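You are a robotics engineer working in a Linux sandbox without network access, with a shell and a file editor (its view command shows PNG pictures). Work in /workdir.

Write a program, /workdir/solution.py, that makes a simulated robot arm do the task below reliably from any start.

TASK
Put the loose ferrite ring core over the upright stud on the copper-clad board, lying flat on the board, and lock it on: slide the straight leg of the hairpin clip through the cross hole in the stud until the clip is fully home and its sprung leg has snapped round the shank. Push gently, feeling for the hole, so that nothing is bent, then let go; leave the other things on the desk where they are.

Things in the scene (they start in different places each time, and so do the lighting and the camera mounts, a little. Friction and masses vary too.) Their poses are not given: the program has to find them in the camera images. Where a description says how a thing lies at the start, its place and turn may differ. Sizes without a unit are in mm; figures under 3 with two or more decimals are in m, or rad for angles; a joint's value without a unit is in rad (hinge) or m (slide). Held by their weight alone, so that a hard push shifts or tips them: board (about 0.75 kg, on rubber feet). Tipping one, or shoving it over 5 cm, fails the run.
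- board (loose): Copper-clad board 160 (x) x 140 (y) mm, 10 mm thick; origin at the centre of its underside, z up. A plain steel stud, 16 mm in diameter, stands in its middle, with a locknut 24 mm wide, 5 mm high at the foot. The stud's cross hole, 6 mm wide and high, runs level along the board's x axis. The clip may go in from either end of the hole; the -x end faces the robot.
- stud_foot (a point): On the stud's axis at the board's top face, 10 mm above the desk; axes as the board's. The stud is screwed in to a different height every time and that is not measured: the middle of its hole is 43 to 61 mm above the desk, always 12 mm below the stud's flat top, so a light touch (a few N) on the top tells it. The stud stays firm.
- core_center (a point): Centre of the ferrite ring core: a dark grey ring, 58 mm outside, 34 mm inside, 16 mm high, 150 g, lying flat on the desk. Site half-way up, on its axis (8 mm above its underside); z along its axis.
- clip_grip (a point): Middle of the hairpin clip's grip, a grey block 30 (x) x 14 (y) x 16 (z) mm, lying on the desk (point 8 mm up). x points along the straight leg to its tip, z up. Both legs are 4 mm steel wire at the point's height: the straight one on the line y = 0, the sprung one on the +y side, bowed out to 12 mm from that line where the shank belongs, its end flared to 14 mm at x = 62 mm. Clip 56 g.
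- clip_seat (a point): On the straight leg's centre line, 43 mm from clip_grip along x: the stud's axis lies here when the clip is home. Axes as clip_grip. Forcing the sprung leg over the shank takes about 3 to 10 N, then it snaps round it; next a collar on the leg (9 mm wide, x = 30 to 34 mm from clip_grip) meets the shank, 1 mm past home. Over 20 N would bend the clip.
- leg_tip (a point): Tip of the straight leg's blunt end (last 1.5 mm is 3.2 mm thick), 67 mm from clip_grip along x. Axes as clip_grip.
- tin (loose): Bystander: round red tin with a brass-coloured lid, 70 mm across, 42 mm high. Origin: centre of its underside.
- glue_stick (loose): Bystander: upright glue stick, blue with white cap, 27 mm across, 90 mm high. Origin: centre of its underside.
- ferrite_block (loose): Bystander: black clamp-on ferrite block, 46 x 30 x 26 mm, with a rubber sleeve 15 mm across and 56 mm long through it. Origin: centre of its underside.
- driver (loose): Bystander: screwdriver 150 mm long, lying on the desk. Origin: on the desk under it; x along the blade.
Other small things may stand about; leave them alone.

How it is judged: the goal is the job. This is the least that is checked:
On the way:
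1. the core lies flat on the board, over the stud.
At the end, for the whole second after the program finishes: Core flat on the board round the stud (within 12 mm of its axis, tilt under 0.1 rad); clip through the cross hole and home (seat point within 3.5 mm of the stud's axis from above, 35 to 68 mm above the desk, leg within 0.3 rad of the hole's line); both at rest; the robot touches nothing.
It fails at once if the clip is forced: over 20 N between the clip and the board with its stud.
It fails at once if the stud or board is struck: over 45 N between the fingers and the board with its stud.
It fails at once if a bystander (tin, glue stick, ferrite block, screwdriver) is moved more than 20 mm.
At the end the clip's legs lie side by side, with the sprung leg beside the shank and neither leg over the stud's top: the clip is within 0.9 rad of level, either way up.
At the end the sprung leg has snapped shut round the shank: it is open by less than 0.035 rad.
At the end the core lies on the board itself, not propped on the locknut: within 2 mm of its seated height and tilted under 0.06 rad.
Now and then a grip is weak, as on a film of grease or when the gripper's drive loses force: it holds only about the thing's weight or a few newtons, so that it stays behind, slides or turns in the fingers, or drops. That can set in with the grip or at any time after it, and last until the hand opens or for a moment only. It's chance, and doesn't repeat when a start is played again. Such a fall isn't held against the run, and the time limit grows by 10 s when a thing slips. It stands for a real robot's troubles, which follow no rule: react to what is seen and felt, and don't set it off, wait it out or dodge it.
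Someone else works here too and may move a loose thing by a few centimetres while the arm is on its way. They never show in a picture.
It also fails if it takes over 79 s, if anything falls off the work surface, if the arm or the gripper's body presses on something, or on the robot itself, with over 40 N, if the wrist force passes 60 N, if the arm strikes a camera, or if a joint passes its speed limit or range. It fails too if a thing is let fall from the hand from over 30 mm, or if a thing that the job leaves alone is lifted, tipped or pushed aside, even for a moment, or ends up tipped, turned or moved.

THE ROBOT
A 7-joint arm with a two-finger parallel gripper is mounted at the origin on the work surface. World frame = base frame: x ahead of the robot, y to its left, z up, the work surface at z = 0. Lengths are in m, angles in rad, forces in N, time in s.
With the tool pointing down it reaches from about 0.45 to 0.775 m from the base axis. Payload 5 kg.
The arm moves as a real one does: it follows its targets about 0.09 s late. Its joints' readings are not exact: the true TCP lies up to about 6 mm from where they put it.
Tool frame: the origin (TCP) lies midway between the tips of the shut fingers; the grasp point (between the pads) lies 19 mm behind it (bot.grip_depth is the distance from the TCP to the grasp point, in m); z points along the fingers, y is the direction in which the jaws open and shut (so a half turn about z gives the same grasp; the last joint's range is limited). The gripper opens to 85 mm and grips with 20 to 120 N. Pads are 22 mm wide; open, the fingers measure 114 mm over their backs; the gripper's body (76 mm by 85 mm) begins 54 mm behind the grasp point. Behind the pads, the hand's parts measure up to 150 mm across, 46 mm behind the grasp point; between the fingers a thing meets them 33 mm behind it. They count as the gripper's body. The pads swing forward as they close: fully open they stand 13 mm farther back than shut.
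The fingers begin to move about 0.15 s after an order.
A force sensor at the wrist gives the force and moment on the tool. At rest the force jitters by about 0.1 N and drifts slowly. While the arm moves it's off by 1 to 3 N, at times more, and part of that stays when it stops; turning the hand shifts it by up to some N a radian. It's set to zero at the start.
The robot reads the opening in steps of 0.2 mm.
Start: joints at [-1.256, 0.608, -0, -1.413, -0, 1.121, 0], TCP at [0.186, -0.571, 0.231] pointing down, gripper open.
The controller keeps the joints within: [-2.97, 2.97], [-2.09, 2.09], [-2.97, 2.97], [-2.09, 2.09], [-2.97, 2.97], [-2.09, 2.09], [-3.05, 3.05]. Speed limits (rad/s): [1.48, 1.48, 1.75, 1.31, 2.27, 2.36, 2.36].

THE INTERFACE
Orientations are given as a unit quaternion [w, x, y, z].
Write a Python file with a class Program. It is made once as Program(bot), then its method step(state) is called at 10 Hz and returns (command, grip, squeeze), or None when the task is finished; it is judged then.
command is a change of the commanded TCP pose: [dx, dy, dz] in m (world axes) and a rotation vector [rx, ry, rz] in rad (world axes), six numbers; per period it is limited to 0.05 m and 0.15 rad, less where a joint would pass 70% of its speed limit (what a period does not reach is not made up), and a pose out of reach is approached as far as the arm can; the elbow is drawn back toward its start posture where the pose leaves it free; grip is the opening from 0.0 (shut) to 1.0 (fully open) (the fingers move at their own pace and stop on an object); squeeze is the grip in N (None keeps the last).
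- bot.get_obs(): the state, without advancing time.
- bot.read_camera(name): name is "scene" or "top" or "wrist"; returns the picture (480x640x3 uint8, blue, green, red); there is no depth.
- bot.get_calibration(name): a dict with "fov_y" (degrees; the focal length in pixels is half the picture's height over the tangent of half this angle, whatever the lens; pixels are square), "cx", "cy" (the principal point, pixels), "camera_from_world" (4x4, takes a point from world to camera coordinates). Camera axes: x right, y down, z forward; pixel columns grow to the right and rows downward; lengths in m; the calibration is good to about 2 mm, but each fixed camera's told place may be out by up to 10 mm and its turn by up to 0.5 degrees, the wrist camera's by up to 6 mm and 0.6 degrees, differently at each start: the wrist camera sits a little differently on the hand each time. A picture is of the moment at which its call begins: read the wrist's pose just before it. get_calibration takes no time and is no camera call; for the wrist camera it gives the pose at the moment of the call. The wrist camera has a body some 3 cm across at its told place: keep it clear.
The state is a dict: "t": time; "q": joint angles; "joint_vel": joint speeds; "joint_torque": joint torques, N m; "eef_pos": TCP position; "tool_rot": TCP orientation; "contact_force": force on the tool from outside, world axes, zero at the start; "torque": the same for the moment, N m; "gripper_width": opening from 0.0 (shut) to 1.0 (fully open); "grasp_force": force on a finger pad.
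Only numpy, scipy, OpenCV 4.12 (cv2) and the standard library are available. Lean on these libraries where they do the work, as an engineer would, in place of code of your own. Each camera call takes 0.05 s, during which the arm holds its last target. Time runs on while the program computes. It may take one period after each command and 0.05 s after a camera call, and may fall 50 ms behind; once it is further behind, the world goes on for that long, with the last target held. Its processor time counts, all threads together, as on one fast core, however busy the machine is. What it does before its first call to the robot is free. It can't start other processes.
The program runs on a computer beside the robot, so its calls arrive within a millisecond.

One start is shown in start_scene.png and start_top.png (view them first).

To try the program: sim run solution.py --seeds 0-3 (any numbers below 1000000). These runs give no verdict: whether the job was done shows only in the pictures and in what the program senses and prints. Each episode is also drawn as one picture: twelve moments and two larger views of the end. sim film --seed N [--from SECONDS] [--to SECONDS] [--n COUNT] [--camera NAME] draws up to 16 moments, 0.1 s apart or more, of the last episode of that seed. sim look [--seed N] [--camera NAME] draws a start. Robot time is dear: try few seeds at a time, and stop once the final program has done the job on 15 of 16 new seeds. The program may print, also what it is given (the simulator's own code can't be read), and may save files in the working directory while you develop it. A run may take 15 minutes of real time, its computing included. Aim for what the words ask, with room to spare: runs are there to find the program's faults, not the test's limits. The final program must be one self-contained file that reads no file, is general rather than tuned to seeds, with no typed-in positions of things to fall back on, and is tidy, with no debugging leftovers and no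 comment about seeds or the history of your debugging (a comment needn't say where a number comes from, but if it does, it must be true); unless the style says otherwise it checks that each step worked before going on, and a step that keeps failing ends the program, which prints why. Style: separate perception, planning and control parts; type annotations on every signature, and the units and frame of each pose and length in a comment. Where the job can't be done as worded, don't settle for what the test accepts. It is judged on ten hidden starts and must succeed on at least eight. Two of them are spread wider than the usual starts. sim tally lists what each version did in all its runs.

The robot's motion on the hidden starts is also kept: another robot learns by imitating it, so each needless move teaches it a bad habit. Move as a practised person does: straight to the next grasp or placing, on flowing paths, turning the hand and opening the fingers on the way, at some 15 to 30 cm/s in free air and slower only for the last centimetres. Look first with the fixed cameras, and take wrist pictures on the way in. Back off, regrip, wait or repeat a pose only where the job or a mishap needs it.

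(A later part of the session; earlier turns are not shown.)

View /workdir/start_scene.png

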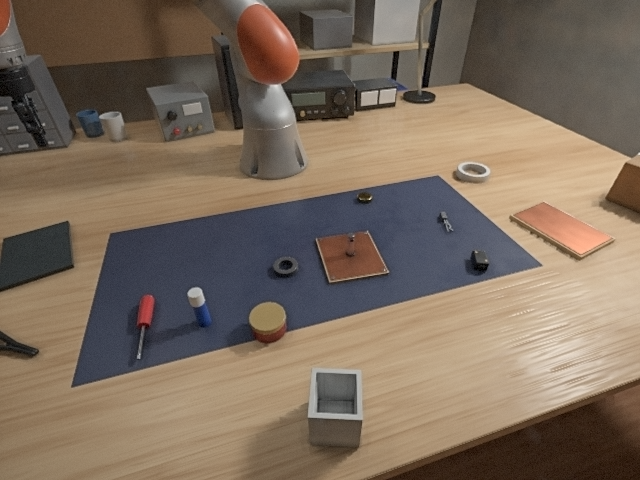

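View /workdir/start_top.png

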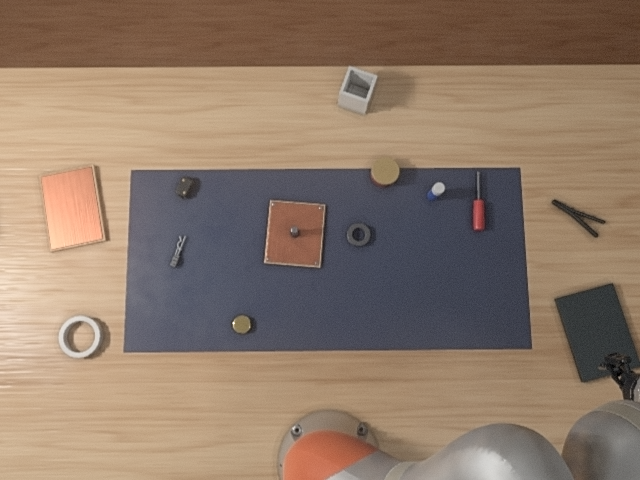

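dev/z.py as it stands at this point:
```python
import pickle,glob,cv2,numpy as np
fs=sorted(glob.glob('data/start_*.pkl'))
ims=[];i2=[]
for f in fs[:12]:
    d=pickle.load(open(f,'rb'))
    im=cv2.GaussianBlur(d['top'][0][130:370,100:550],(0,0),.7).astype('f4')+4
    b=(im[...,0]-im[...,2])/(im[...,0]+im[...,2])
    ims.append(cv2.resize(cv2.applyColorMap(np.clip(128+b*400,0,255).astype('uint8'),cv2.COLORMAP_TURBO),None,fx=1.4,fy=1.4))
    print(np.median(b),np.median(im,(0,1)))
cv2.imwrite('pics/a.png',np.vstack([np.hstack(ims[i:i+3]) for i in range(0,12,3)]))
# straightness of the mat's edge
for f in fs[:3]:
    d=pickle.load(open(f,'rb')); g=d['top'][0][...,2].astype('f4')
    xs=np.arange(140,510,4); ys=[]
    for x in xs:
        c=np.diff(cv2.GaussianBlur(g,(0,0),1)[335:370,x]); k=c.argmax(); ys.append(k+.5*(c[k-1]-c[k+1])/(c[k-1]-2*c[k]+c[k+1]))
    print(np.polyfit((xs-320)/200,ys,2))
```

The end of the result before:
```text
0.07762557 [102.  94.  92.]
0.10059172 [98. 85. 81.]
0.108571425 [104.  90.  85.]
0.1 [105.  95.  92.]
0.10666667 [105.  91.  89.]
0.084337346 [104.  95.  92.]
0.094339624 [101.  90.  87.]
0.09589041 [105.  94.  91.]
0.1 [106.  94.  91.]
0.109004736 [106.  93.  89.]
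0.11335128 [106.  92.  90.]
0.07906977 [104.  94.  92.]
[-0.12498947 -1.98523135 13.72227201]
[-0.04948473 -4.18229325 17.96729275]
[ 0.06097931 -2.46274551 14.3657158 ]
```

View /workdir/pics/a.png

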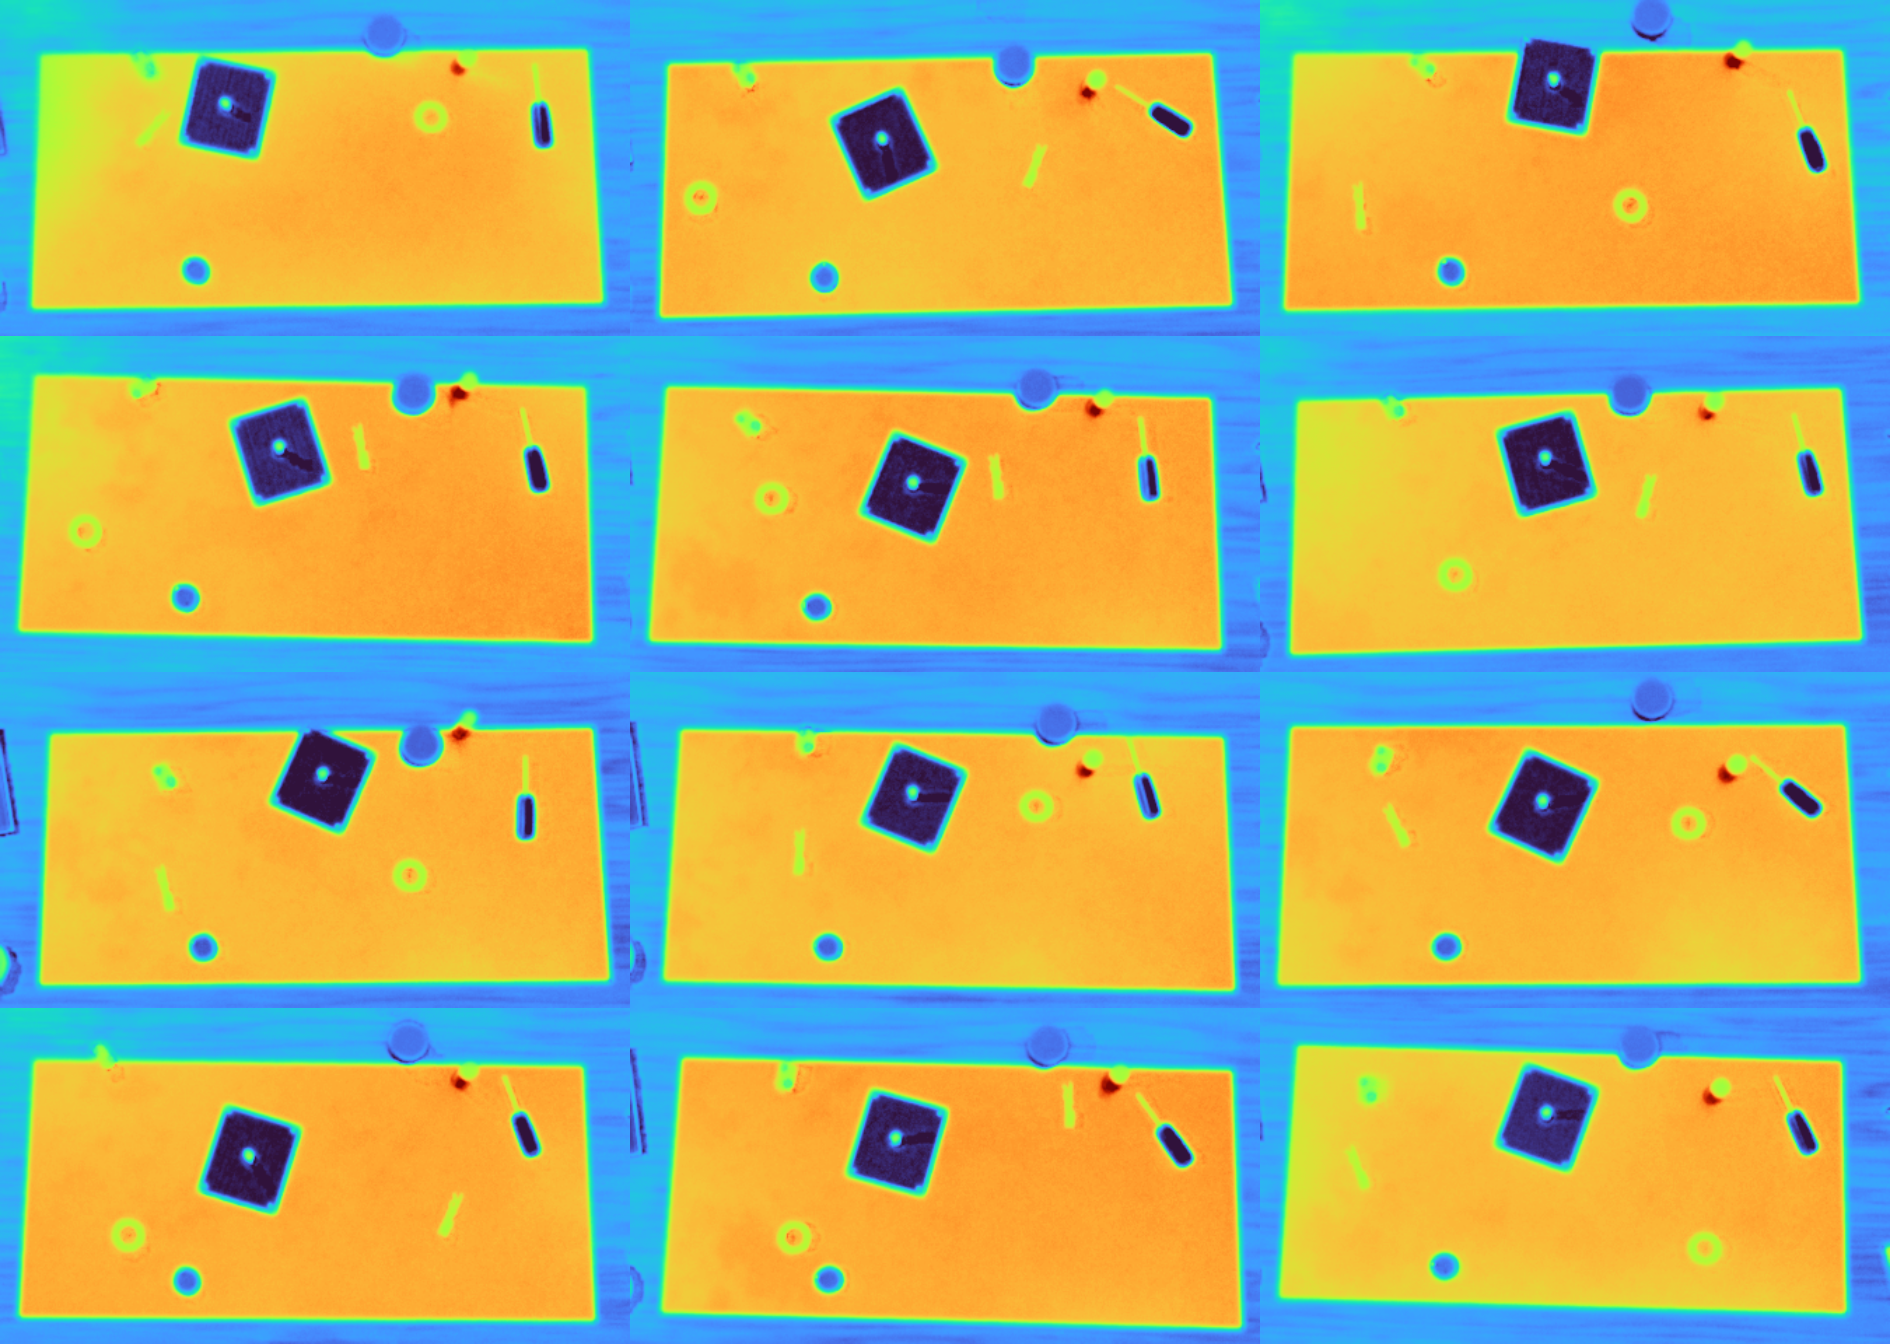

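```bash
cd /workdir; cat > dev/survey.py <<'E'
import numpy as np, cv2, pickle
from scipy.spatial.transform import Rotation as R
def rect(im,cal,z=.012,res=.002):
    f=240/np.tan(np.radians(cal['fov_y'])/2);K=np.array([[f,0,cal['cx']],[0,f,cal['cy']],[0,0,1]])
    P=K@cal['camera_from_world'][:3]
    A=np.array([[res,0,.3],[0,res,-.5],[0,0,z],[0,0,1]])
    return cv2.warpPerspective(im,P@A,(260,500),flags=cv2.INTER_LINEAR|cv2.WARP_INVERSE_MAP)
def det(im,cal):
    r=rect(im,cal).astype('f4')+4;b=(r[...,0]-r[...,2])/(r[...,0]+r[...,2])
    m=(b<-.28).astype('u1');n,l,s,c=cv2.connectedComponentsWithStats(m);k=1+s[1:,4].argmax()
    (x,y),(w,h),a=cv2.minAreaRect(np.argwhere(l==k)[:,::-1].astype('f4'));a=np.radians(a if w>h else a+90);a=(a+np.pi/2)%np.pi-np.pi/2
    W=lambda x,y:np.array([.3+.002*x,-.5+.002*y])
    out={'board':(W(x,y),a)}
    bg=cv2.medianBlur(np.clip(128+b*400,0,255).astype('u1'),41);m=((bg-(128+cv2.GaussianBlur(b,(0,0),1)*400)>18)&(b>-.06)).astype('u1')
    n,l,s,c=cv2.connectedComponentsWithStats(m)
    for k in range(1,n):
        (x,y),(w,h),a=cv2.minAreaRect(np.argwhere(l==k)[:,::-1].astype('f4'));a=np.radians(a if w>h else a+90);a=(a+np.pi/2)%np.pi-np.pi/2
        w,h=max(w,h)*2,min(w,h)*2
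        if 52<h<66 and w<66 and s[k,4]>350 and b[int(y),int(x)]>0: out['core']=(W(x,y),0)
        if 76<w<92 and 14<h<30 and s[k,4]>200: out['clip']=(W(x,y)-.026*np.array([np.cos(a),np.sin(a)]),a)
    return out
def down(yaw): return R.from_euler('z',yaw)*R.from_euler('x',np.pi)
class Program:
    def __init__(s,bot):
        s.bot=bot;s.log=[];s.pics=[];o=bot.get_obs();s.p=o['eef_pos'].copy();s.r=R.from_quat(o['tool_rot'],scalar_first=True);s.g=1.;s.gen=s.run()
        s.id=int(abs(bot.get_calibration('top')['camera_from_world'][0,3])*1e7)%100000
    def pic(s,tag,c='wrist'):
        o=s.bot.get_obs();cal=s.bot.get_calibration(c);im=s.bot.read_camera(c);s.pics.append((tag,c,o,cal,im));return im,cal
    def go(s,p,yaw,tag,v=.2):
        p0=s.p.copy();r0=s.r;dr=(down(yaw)*r0.inv()).as_rotvec();p=np.array(p)
        n=int(max(4,np.linalg.norm(p-p0)/v*15,np.linalg.norm(dr)*15))
        c0=np.array([np.hypot(*p0[:2]),np.arctan2(p0[1],p0[0]),p0[2]]);c1=np.array([np.hypot(*p[:2]),np.arctan2(p[1],p[0]),p[2]])
        for i in range(1,n+5):
            u=min(i/n,1);u=u*u*(3-2*u);c=c0+(c1-c0)*u;q=np.array([c[0]*np.cos(c[1]),c[0]*np.sin(c[1]),c[2]]);r=R.from_rotvec(dr*u)*r0
            cmd=np.r_[q-s.p,(r*s.r.inv()).as_rotvec()];s.p=q;s.r=r
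            yield cmd
            if i==n*2//3: s.pic(tag+'_mv')
        s.pic(tag)
    def run(s):
        d=det(*s.pic('top','top'));s.pic('start');print(s.id,d);s.d=d
        for k in sorted(d,key=lambda k:d[k][0][1]):
            xy,a=d[k]
            if k=='board': xy=xy-.05*np.array([np.cos(a),np.sin(a)])
            s.g={'core':1,'clip':.45,'board':.17}[k]
            for z in {'core':(.13,.06),'clip':(.13,.07,.035),'board':(.14,.09)}[k]:
                yield from s.go([*xy,z],a,k)
            if k=='board': s.pic('scene','scene');s.pic('top2','top')
            yield from s.go([*xy,.13],a,k+'up')
    def step(s,st):
        try: c=next(s.gen)
        except StopIteration:
            pickle.dump((s.log,s.pics,s.d),open('/workdir/data/survey_%05d.pkl'%s.id,'wb'));return None
        s.log.append((st,s.p.copy(),s.bot.get_obs()['t']));return c,s.g,40
E
python3 - <<'E'
import sys,pickle,glob;sys.path.insert(0,'dev')
from survey import *
for f in sorted(glob.glob('data/start_*')):
    print(f,{k:(v[0].round(3).tolist(),round(float(v[1]),2)) for k,v in det(*pickle.load(open(f,'rb'))['top']).items()})
E
```

```text
data/start_01380.pkl {'board': ([0.625, 0.163], -0.21), 'core': ([0.603, -0.201], 0.0)}
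data/start_02062.pkl {'board': ([0.552, 0.122], 0.41), 'clip': ([0.481, -0.136], -0.38), 'core': ([0.461, 0.444], 0.0)}
data/start_02958.pkl {'board': ([0.655, 0.028], -0.2), 'core': ([0.435, -0.101], 0.0), 'clip': ([0.415, 0.367], 0.09)}
data/start_17646.pkl {'board': ([0.583, 0.062], 0.35), 'clip': ([0.569, -0.088], 0.21), 'core': ([0.433, 0.397], 0.0)}
data/start_18104.pkl {'board': ([0.552, 0.049], -0.36), 'clip': ([0.546, -0.104], 0.14), 'core': ([0.526, 0.299], 0.0)}
data/start_18205.pkl {'board': ([0.6, 0.049], 0.24), 'clip': ([0.509, -0.12], -0.31), 'core': ([0.405, 0.213], 0.0)}
data/start_20446.pkl {'board': ([0.615, -0.004], -0.42), 'core': ([0.438, -0.155], 0.0), 'clip': ([0.39, 0.27], 0.27)}
data/start_23205.pkl {'board': ([0.587, 0.066], -0.39), 'core': ([0.572, -0.152], 0.0), 'clip': ([0.459, 0.266], 0.0)}
data/start_28308.pkl {'board': ([0.577, 0.045], -0.45), 'core': ([0.543, -0.208], 0.0), 'clip': ([0.52, 0.29], 0.48)}
data/start_33876.pkl {'board': ([0.542, 0.112], -0.29), 'clip': ([0.42, -0.23], -0.41), 'core': ([0.407, 0.322], 0.0)}
data/start_38521.pkl {'board': ([0.57, 0.099], -0.24), 'clip': ([0.62, -0.205], 0.04), 'core': ([0.396, 0.271], 0.0)}
data/start_41505.pkl {'board': ([0.595, 0.041], -0.32), 'core': ([0.368, -0.242], 0.0)}
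data/start_44850.pkl {'board': ([0.56, 0.046], -0.1), 'clip': ([0.597, -0.194], -0.62), 'core': ([0.453, 0.4], 0.0)}
data/start_47557.pkl {'board': ([0.548, 0.103], 0.26), 'core': ([0.47, -0.127], 0.0), 'clip': ([0.361, 0.398], 0.06)}
data/start_61609.pkl {'board': ([0.565, 0.077], 0.07), 'core': ([0.516, -0.229], 0.0), 'clip': ([0.501, 0.234], 0.04)}
data/start_68183.pkl {'board': ([0.575, 0.1], -0.42), 'core': ([0.375, -0.209], 0.0)}
```

```bash
cd /workdir; time sim run dev/survey.py --seeds 0,1,5; cat > dev/z.py <<'E'
import pickle,glob,cv2,numpy as np,sys
for j,f in enumerate(sorted(glob.glob('data/survey_*.pkl'))):
    log,pics,d=pickle.load(open(f,'rb'))
    ims=[p[4] for p in pics if p[0] in('core','clip','board')]+[p[4] for p in pics if p[0] in('clip_mv','core_mv')][:2]
    cv2.imwrite(f'pics/s{j}.png',np.vstack([np.hstack(ims[i:i+3]) for i in range(0,9,3)]))
for st,p,t in log[:70]: print(round(st['t'],3),round(t,3),(p*1e3).round(1),((st['eef_pos']-p)*1e3).round(2),st['contact_force'].round(2),round(st['gripper_width'],3))
E
python3 dev/z.py
```

View /workdir/pics/s0.png

View /workdir/pics/s2.png

```text
seed 0: ran (17.2 s)
  peaks (forces smoothed over 0.04 s; joint_speed as a share of its limit): {'wrist_N': 3.45, 'joint_speed': 0.28}
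  printed:
    28308 {'board': (array([0.57694986, 0.04535748]), np.float64(-0.4487233357604481)), 'core': (array([ 0.54260004, -0.20779999]), 0), 'clip': (array([0.51991465, 0.28995552]), np.float64(0.48088729764123084))}
seed 1: ran (18.0 s)
  peaks (forces smoothed over 0.04 s; joint_speed as a share of its limit): {'wrist_N': 3.46, 'joint_speed': 0.26}
  printed:
    2062 {'board': (array([0.55184583, 0.12153217]), np.float64(0.4145068756275423)), 'clip': (array([ 0.48130788, -0.13572312]), np.float64(-0.38050633128001365)), 'core': (array([0.461, 0.444]), 0)}
seed 5: ran (18.2 s)
  peaks (forces smoothed over 0.04 s; joint_speed as a share of its limit): {'wrist_N': 3.49, 'joint_speed': 0.37}
  printed:
    2958 {'board': (array([0.65476929, 0.02784619]), np.float64(-0.1973954973674905)), 'core': (array([ 0.43450002, -0.1015    ]), 0), 'clip': (array([0.41478707, 0.36716237]), np.float64(0.0906598874278306))}
seed 0 drawn, picture: /workdir/pics/film_31_0.png
seed 1 drawn, picture: /workdir/pics/film_31_1.png
seed 5 drawn, picture: /workdir/pics/film_31_5.png
3 run
0.0 0.1 [ 186.8 -570.1  231.1] [-1.02 -0.38  0.21] [0. 0. 0.] 1.001
0.2 0.2 [ 189.8 -569.   230.5] [-3.64 -1.36  0.75] [-0.69  0.09 -0.21] 1.001
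0.3 0.3 [ 194.6 -567.2  229.5] [-7.01 -2.65  1.42] [-0.86 -0.41  0.2 ] 1.001
0.4 0.4 [ 201.2 -564.6  228.2] [-10.17  -3.94   2.06] [-0.68 -0.08  0.47] 1.001
0.5 0.5 [ 209.4 -561.3  226.5] [-13.08  -5.24   2.67] [-0.42 -0.16  0.11] 1.001
0.6 0.6 [ 218.9 -557.3  224.5] [-15.75  -6.59   3.23] [-0.82 -0.36 -0.02] 1.001
0.7 0.7 [ 229.8 -552.4  222.3] [-18.17  -7.98   3.76] [-1.16 -0.13 -0.04] 1.001
0.8 0.8 [ 241.9 -546.7  219.7] [-20.33  -9.41   4.25] [-0.88  0.2  -0.16] 1.001
0.9 0.9 [ 254.9 -540.2  217. ] [-22.21 -10.9    4.7 ] [-0.74 -0.33 -0.23] 1.001
1.0 1.0 [ 268.8 -532.8  214. ] [-23.83 -12.43   5.11] [-0.4   0.08 -0.6 ] 1.001
1.1 1.1 [ 283.4 -524.5  210.8] [-25.17 -13.99   5.48] [-0.39 -0.03 -0.37] 1.001
1.2 1.2 [ 298.5 -515.3  207.4] [-26.24 -15.57   5.81] [ 0.31  0.66 -0.52] 1.001
1.3 1.3 [ 314.  -505.2  203.9] [-27.03 -17.15   6.11] [-1.36 -0.23 -0.22] 1.001
1.4 1.4 [ 329.7 -494.3  200.2] [-27.55 -18.71   6.36] [-0.43  1.13 -0.54] 1.001
1.5 1.5 [ 345.5 -482.5  196.4] [-27.81 -20.22   6.57] [-0.37  0.83 -0.16] 1.001
1.6 1.6 [ 361.2 -469.9  192.6] [-27.81 -21.67   6.75] [-0.44  0.85 -0.18] 1.001
1.7 1.7 [ 376.8 -456.6  188.6] [-27.57 -23.03   6.88] [-0.59 -0.21 -0.17] 1.001
1.8 1.8 [ 392.  -442.6  184.7] [-27.1  -24.27   6.98] [-0.98  0.07 -0.37] 1.001
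1.9 1.9 [ 406.8 -428.1  180.7] [-26.42 -25.38   7.04] [-0.08 -0.35 -0.04] 1.001
2.0 2.0 [ 421.  -413.   176.7] [-25.55 -26.33   7.06] [-0.69 -0.3   0.04] 1.001
2.1 2.1 [ 434.6 -397.5  172.7] [-24.51 -27.09   7.04] [-0.88 -0.19  0.48] 1.001
2.2 2.2 [ 447.5 -381.8  168.8] [-23.32 -27.66   6.98] [-1.81 -0.18 -0.02] 1.001
2.3 2.3 [ 459.7 -366.   164.9] [-22.01 -28.     6.88] [-0.81  0.78  0.39] 1.001
2.4 2.4 [ 471.  -350.1  161.1] [-20.61 -28.12   6.74] [-0.63 -0.04 -0.77] 1.001
2.5 2.5 [ 481.4 -334.4  157.5] [-19.13 -28.     6.57] [-1.1  -0.2  -0.28] 1.001
2.6 2.65 [ 491.  -318.9  153.9] [-17.6  -27.62   6.35] [-1.09 -0.79 -0.29] 1.001
2.75 2.75 [ 499.7 -303.9  150.6] [-15.42 -26.01   5.85] [-1.66 -1.3  -0.34] 1.001
2.85 2.85 [ 507.6 -289.4  147.4] [-14.49 -26.1    5.8 ] [-0.69 -1.08  0.29] 1.001
2.95 2.95 [ 514.5 -275.7  144.4] [-12.96 -24.94   5.47] [-0.48 -0.04  0.34] 1.001
3.05 3.05 [ 520.6 -262.8  141.6] [-11.46 -23.51   5.09] [-0.6  -0.93  0.32] 1.001
3.15 3.15 [ 525.9 -251.   139. ] [ -9.99 -21.83   4.68] [-0.56 -0.04 -0.71] 1.001
3.25 3.25 [ 530.4 -240.3  136.8] [ -8.59 -19.9    4.23] [-0.72 -0.46  0.24] 1.001
3.35 3.35 [ 534.2 -230.9  134.8] [ -7.24 -17.72   3.74] [-1.17 -1.09  0.21] 1.001
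3.45 3.45 [ 537.2 -222.9  133.1] [ -5.95 -15.3    3.21] [-1.26 -0.09  0.61] 1.001
3.55 3.55 [ 539.6 -216.5  131.8] [ -4.72 -12.65   2.64] [-0.75 -0.59 -0.63] 1.001
3.65 3.65 [ 541.2 -211.7  130.8] [-3.52 -9.76  2.04] [-1.34  0.01 -0.41] 1.001
3.75 3.75 [ 542.3 -208.8  130.2] [-2.35 -6.66  1.39] [-1.    0.01 -0.72] 1.001
3.85 3.85 [ 542.6 -207.8  130. ] [-1.17 -3.36  0.7 ] [-0.96 -0.33  0.05] 1.001
3.95 3.95 [ 542.6 -207.8  130. ] [-0.32 -0.88  0.19] [-1.18  0.11 -0.27] 1.001
4.05 4.05 [ 542.6 -207.8  130. ] [-0.03 -0.05  0.01] [-1.19 -0.03 -0.29] 1.001
4.15 4.15 [ 542.6 -207.8  130. ] [-0.01  0.01 -0.01] [-1.52  0.21  0.04] 1.001
4.25 4.25 [ 542.6 -207.8  130. ] [-0.  0. -0.] [-1.17  0.02 -0.  ] 1.001
4.35 4.4 [ 542.6 -207.8  122.7] [-0.    0.01  7.28] [-1.2  -0.26  0.06] 1.001
4.5 4.5 [ 542.6 -207.8  105.4] [ 0.16 -0.05 22.39] [-0.82 -0.46  0.98] 1.001
4.6 4.6 [ 542.6 -207.8   84.6] [ 0.31 -0.11 33.22] [-0.56  0.02  1.52] 1.001
4.7 4.75 [ 542.6 -207.8   67.3] [ 0.28 -0.1  33.04] [-1.29 -0.96  0.95] 1.001
4.85 4.85 [ 542.6 -207.8   60. ] [ 0.12 -0.02 19.51] [-0.67 -1.18  1.17] 1.001
4.95 4.95 [ 542.6 -207.8   60. ] [-0.08  0.04  6.43] [-0.83 -0.19 -1.32] 1.001
5.05 5.05 [ 542.6 -207.8   60. ] [-0.22  0.1   0.57] [-1.21 -0.44 -0.94] 1.001
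5.15 5.15 [ 542.6 -207.8   60. ] [-0.07  0.04 -0.02] [-1.28 -0.45 -0.16] 1.001
5.25 5.25 [ 542.6 -207.8   60. ] [-0.01  0.01 -0.01] [-1.33 -0.88  0.09] 1.001
5.35 5.4 [ 542.6 -207.8   67.3] [-0.    0.01 -7.28] [-0.96 -0.2   0.47] 1.001
5.5 5.5 [ 542.6 -207.8   84.6] [ -0.16   0.06 -22.4 ] [-1.56 -0.62 -1.44] 1.001
5.6 5.6 [ 542.6 -207.8  105.4] [ -0.23   0.08 -33.29] [-1.47 -0.19 -1.34] 1.001
5.7 5.75 [ 542.6 -207.8  122.7] [ -0.06  -0.   -33.05] [-1.02 -0.52 -0.39] 1.001
5.85 5.85 [ 542.6 -207.8  130. ] [-1.000e-02 -3.000e-02 -1.954e+01] [-1.04 -0.46 -2.01] 1.001
5.95 5.95 [ 542.6 -207.8  130. ] [ 0.18 -0.08 -6.36] [-0.16 -0.43  1.38] 1.001
6.05 6.05 [ 542.6 -207.8  130. ] [ 0.22 -0.09 -0.56] [-1.19 -0.3   0.99] 1.001
6.15 6.15 [ 542.6 -207.8  130. ] [ 0.06 -0.02  0.01] [-0.87 -0.17 -0.51] 1.001
6.25 6.25 [ 542.6 -207.8  130. ] [ 0.01 -0.    0.01] [-1.09 -0.04 -0.42] 1.001
6.35 6.4 [ 543.  -205.8  130.1] [-0.43 -2.05 -0.07] [-0.94 -0.   -0.3 ] 1.001
6.5 6.5 [ 544.2 -199.9  130.3] [-1.51 -7.3  -0.26] [-1.33 -0.46 -0.32] 1.001
6.6 6.6 [ 546.  -190.6  130.6] [ -2.64 -13.52  -0.48] [-1.32 -1.36 -0.16] 0.936
6.7 6.7 [ 548.1 -178.4  131. ] [ -3.4  -19.14  -0.69] [-0.21 -0.88  0.21] 0.775
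6.8 6.8 [ 550.2 -163.6  131.6] [ -3.71 -24.01  -0.86] [-1.48 -0.96 -0.29] 0.605
6.9 6.9 [ 552.2 -146.7  132.2] [ -3.59 -28.1   -1.01] [-1.54 -1.14  1.48] 0.422
7.0 7.0 [ 553.7 -128.1  132.8] [ -3.03 -31.42  -1.12] [-1.05 -0.46  0.02] 0.238
7.1 7.1 [ 554.7 -108.3  133.5] [ -2.14 -33.94  -1.21] [-0.75 -0.13  0.54] 0.17
7.2 7.2 [555.  -87.8 134.3] [ -0.98 -35.65  -1.27] [-1.15 -0.22  0.03] 0.17
7.3 7.3 [554.5 -67.  135. ] [  0.34 -36.55  -1.31] [-0.8  -0.64 -0.49] 0.17

real	0m21.808s
user	0m0.030s
sys	0m0.009s
```

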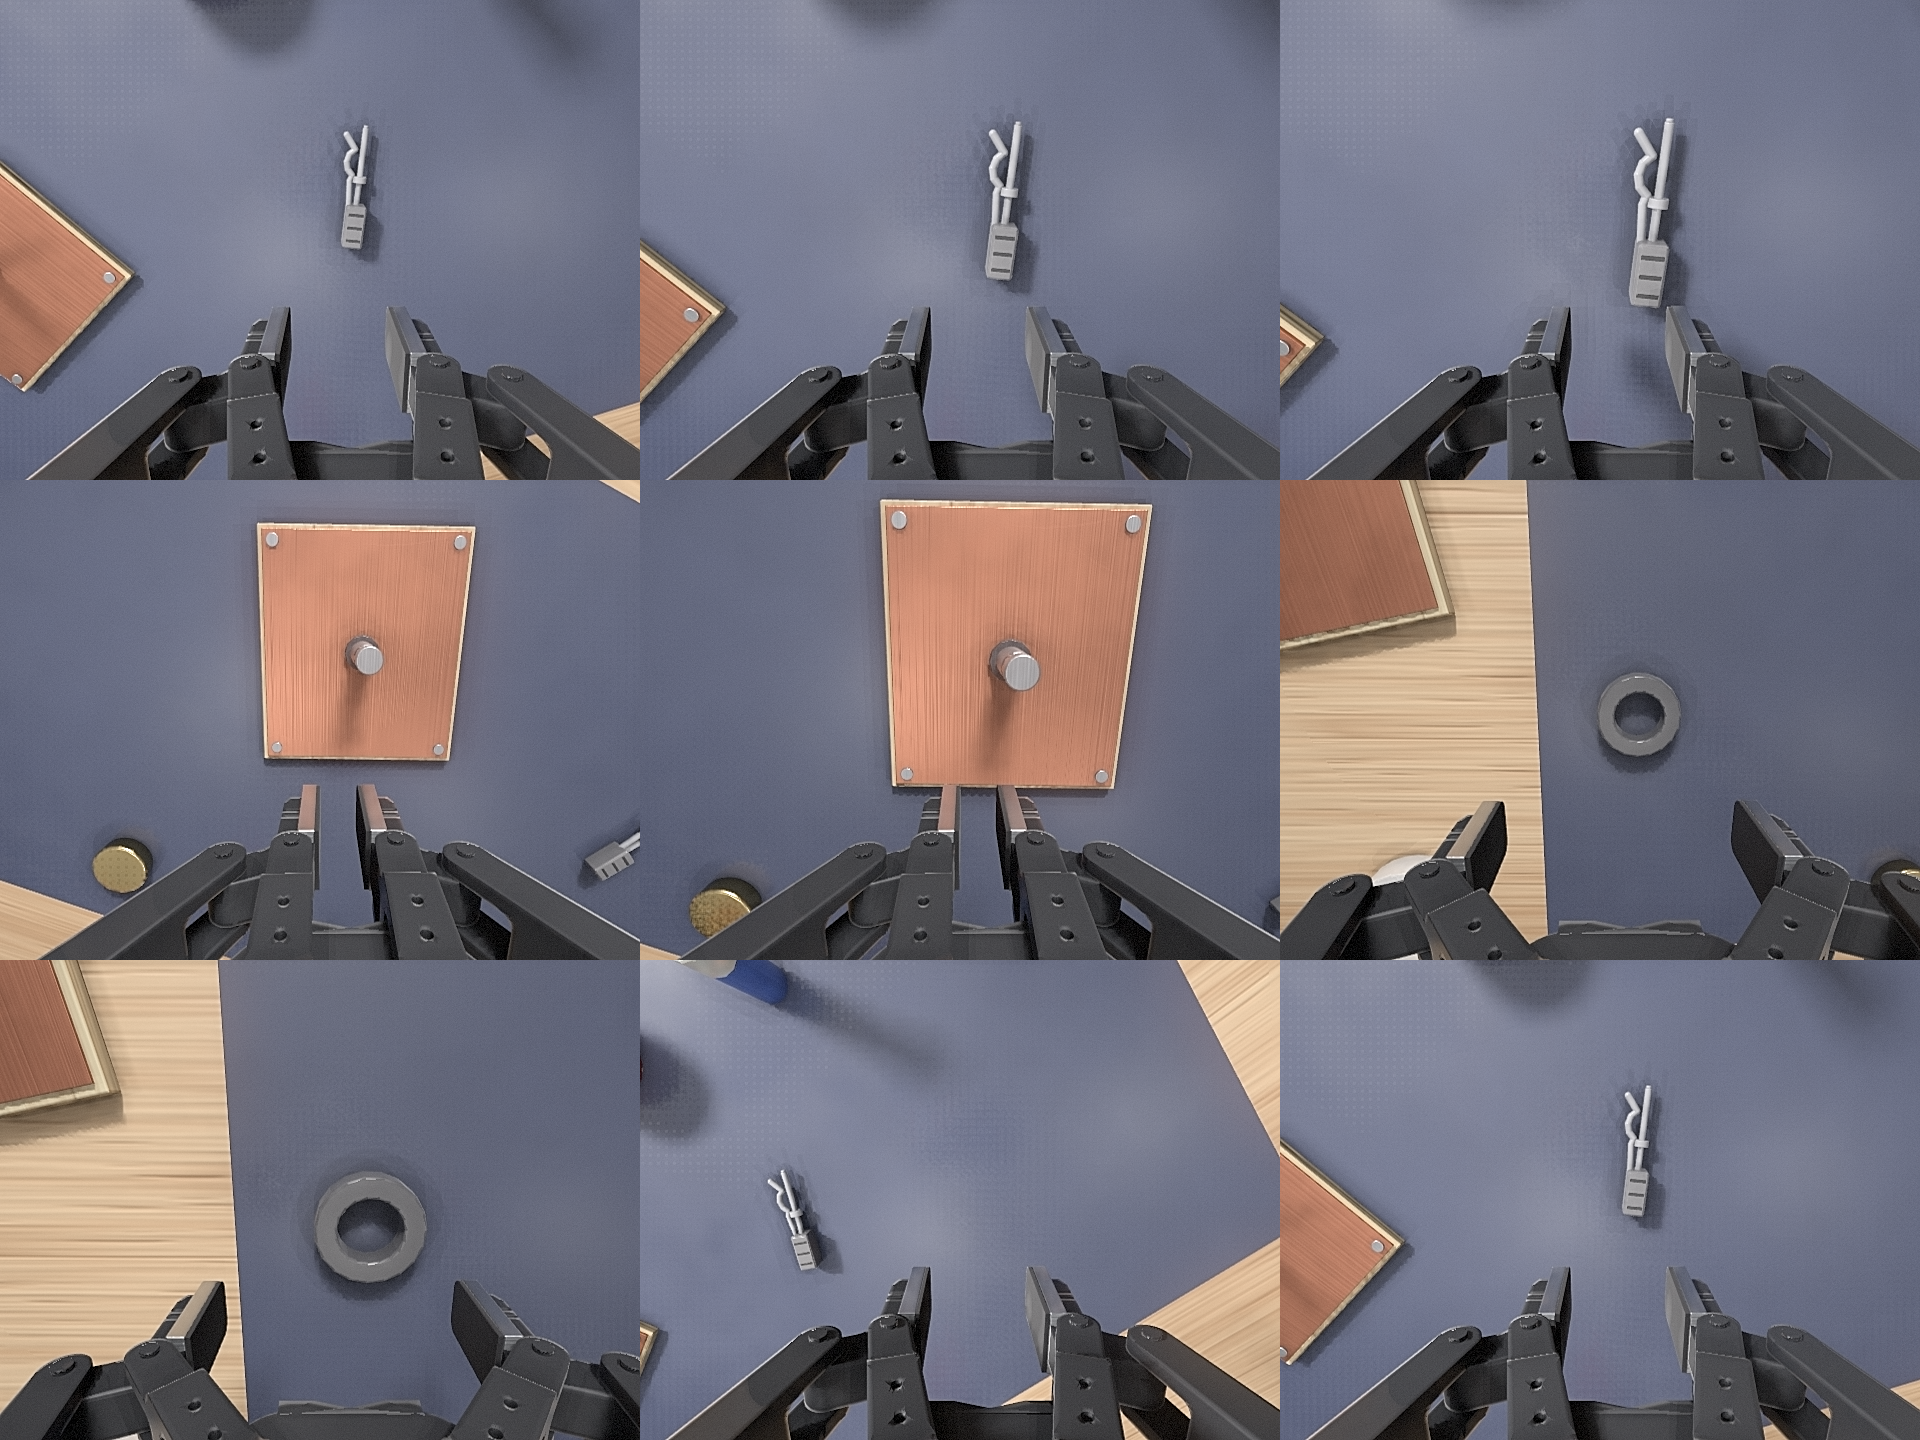

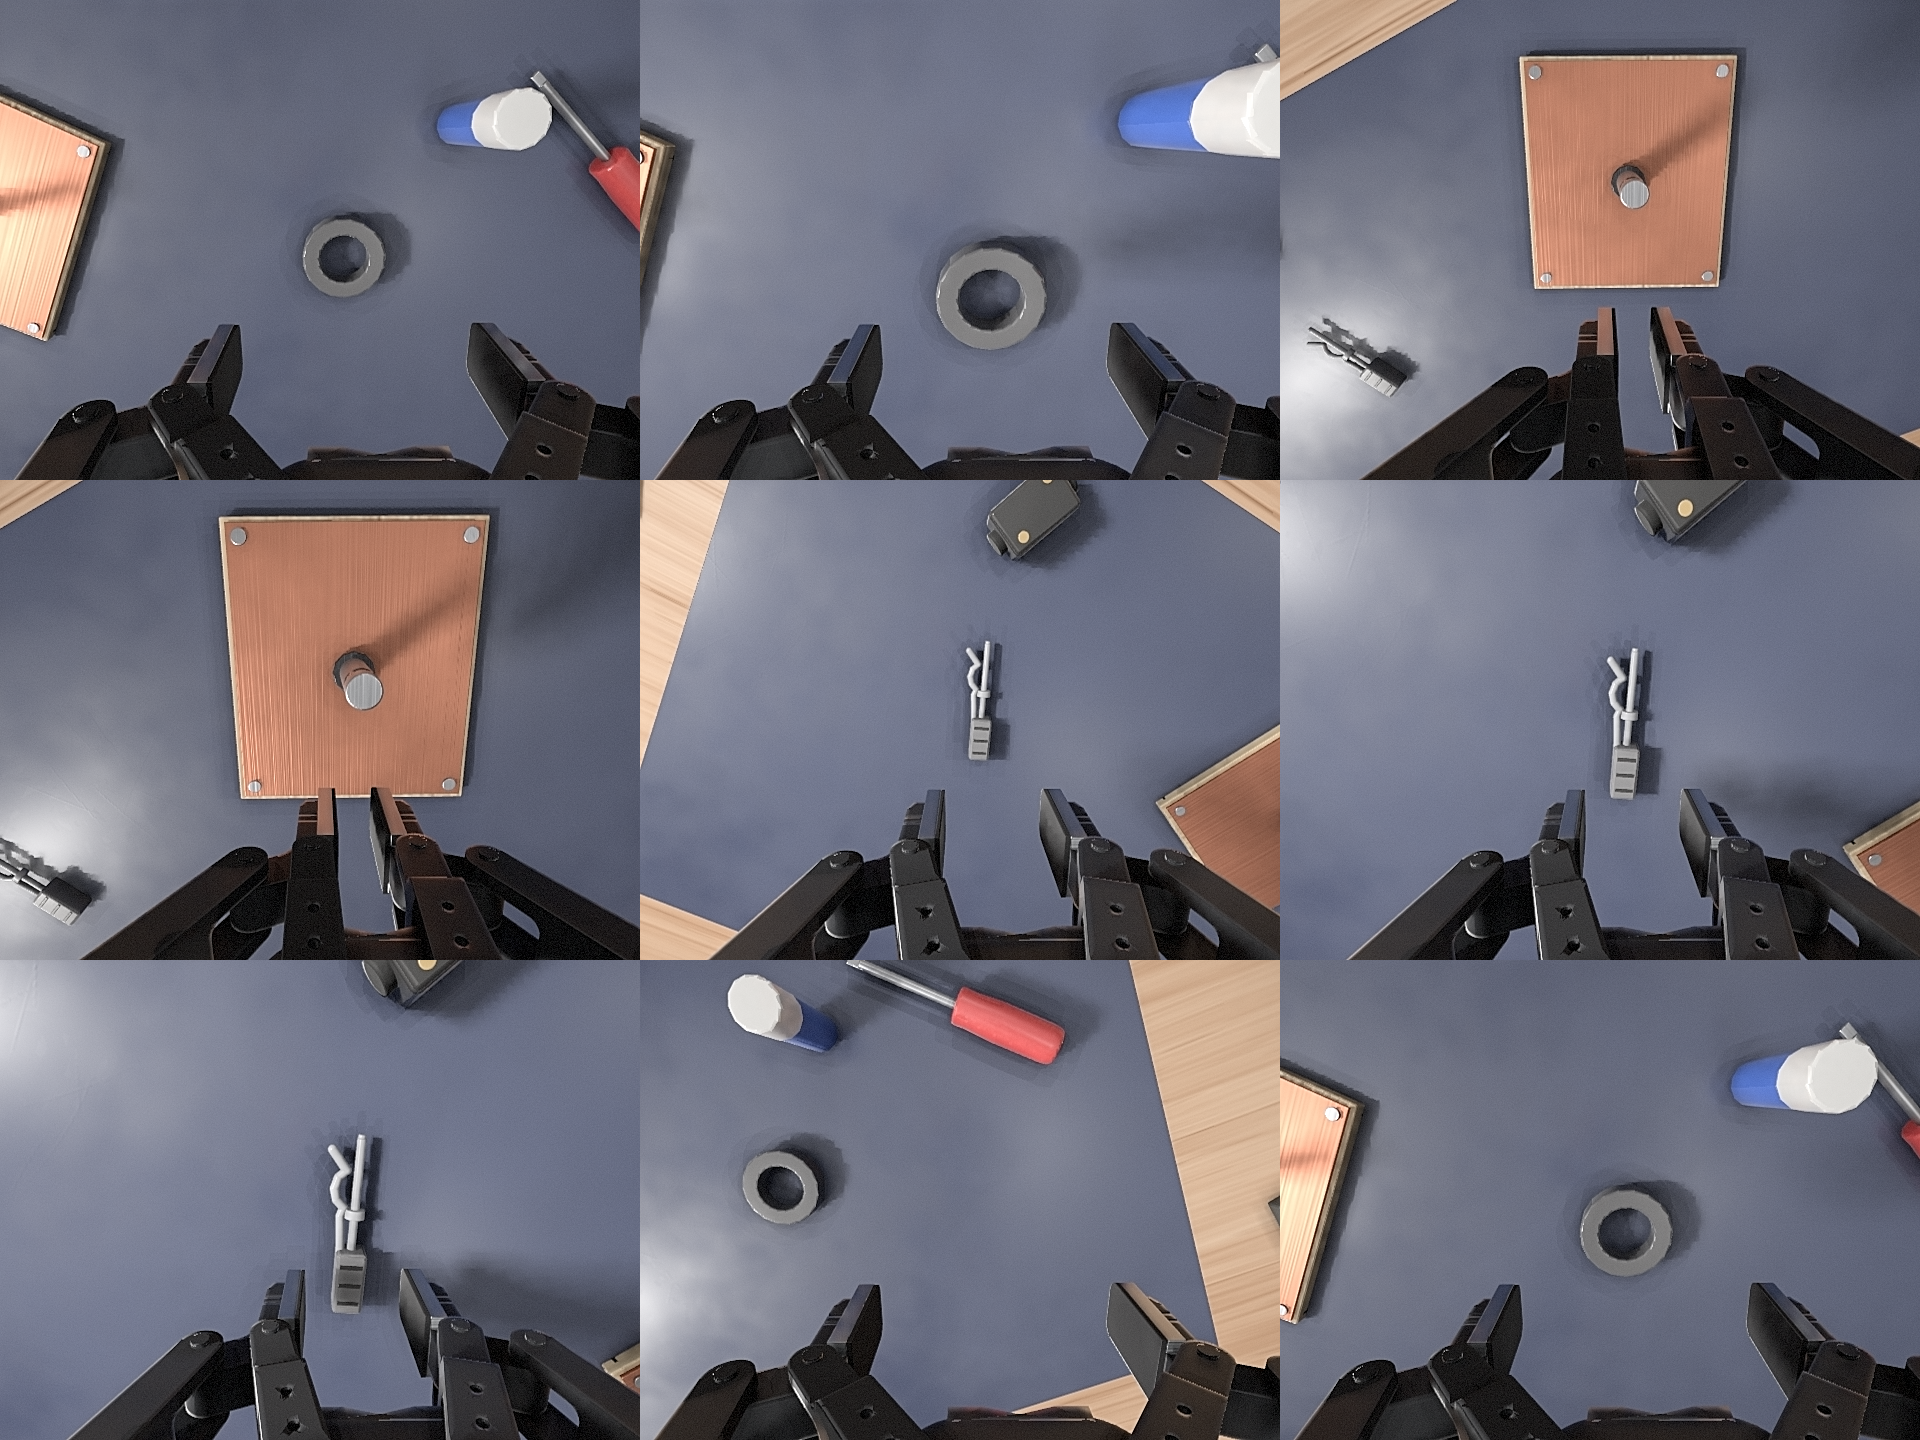

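```bash
cd /workdir; cat > dev/fing.py <<'E'
import pickle,glob,cv2,numpy as np
from scipy.spatial.transform import Rotation as R
from scipy.optimize import least_squares
fs=sorted(glob.glob('data/start_*.pkl'))
D=[pickle.load(open(f,'rb')) for f in fs]
d=D[0];o=d['obs'];T=np.eye(4);T[:3,:3]=R.from_quat(o['tool_rot'],scalar_first=True).as_matrix();T[:3,3]=o['eef_pos']
cal=d['wrist'][1];C=cal['camera_from_world']@T
f=240/np.tan(np.radians(cal['fov_y'])/2)
def proj(P,p):
    Q=R.from_rotvec(p[3:]).apply(P-p[:3])@C[:3,:3].T+C[:3,3]
    return Q[:,:2]/Q[:,2:]*f+[cal['cx'],cal['cy']]
# hand-read corners on the first picture
uv=np.array([[664,111],[567,283],[1499,114],[1660,289],[726,113],[737,245],[1428,115],[1414,245]])/3+[-1/3,280-1/3]
def pts(g):
    t,z,L=g
    return np.array([[11,-42.5-t,z],[11,-42.5-t,z-L],[11,42.5+t,z],[11,42.5+t,z-L],[11,-42.5,z],[-11,-42.5,z],[11,42.5,z],[-11,42.5,z]])*1e-3
r=least_squares(lambda x:np.r_[(proj(pts([x[6],-13,x[7]]),x[:6])-uv).ravel(),x[3:6]/.006*.5],np.r_[np.zeros(6),7,37.5])
print(r.x,r.fun.round(1))
E
python3 dev/fing.py; cat > dev/z.py <<'E'
import pickle,glob,cv2,numpy as np,sys
ims=[]
for j,f in enumerate(sorted(glob.glob('data/survey_*.pkl'))):
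    log,pics,d=pickle.load(open(f,'rb'))
    ims.append(np.vstack([cv2.resize([p[4] for p in pics if p[0]=='clip'][-1][100:350,290:420],None,fx=4,fy=4,interpolation=cv2.INTER_CUBIC),cv2.resize([p[4] for p in pics if p[0]=='board'][-1][150:240,300:430],None,fx=4,fy=4,interpolation=cv2.INTER_CUBIC)]))
cv2.imwrite('pics/a.png',np.hstack(ims))
E
python3 dev/z.py
```

View /workdir/pics/a.png

```text
[ 8.82762893e-04 -4.62701320e-03  1.78599174e-03 -7.28082367e-04
  3.50386257e-02  2.44172969e-03  8.25981346e+00  3.45406033e+01] [-0.4 -2.1 -0.5  0.6 -0.2 -2.2 -0.6 -0.3  1.6 -2.7  1.7  4.5  0.8 -2.6
 -2.   5.2 -0.1  2.9  0.2]
```

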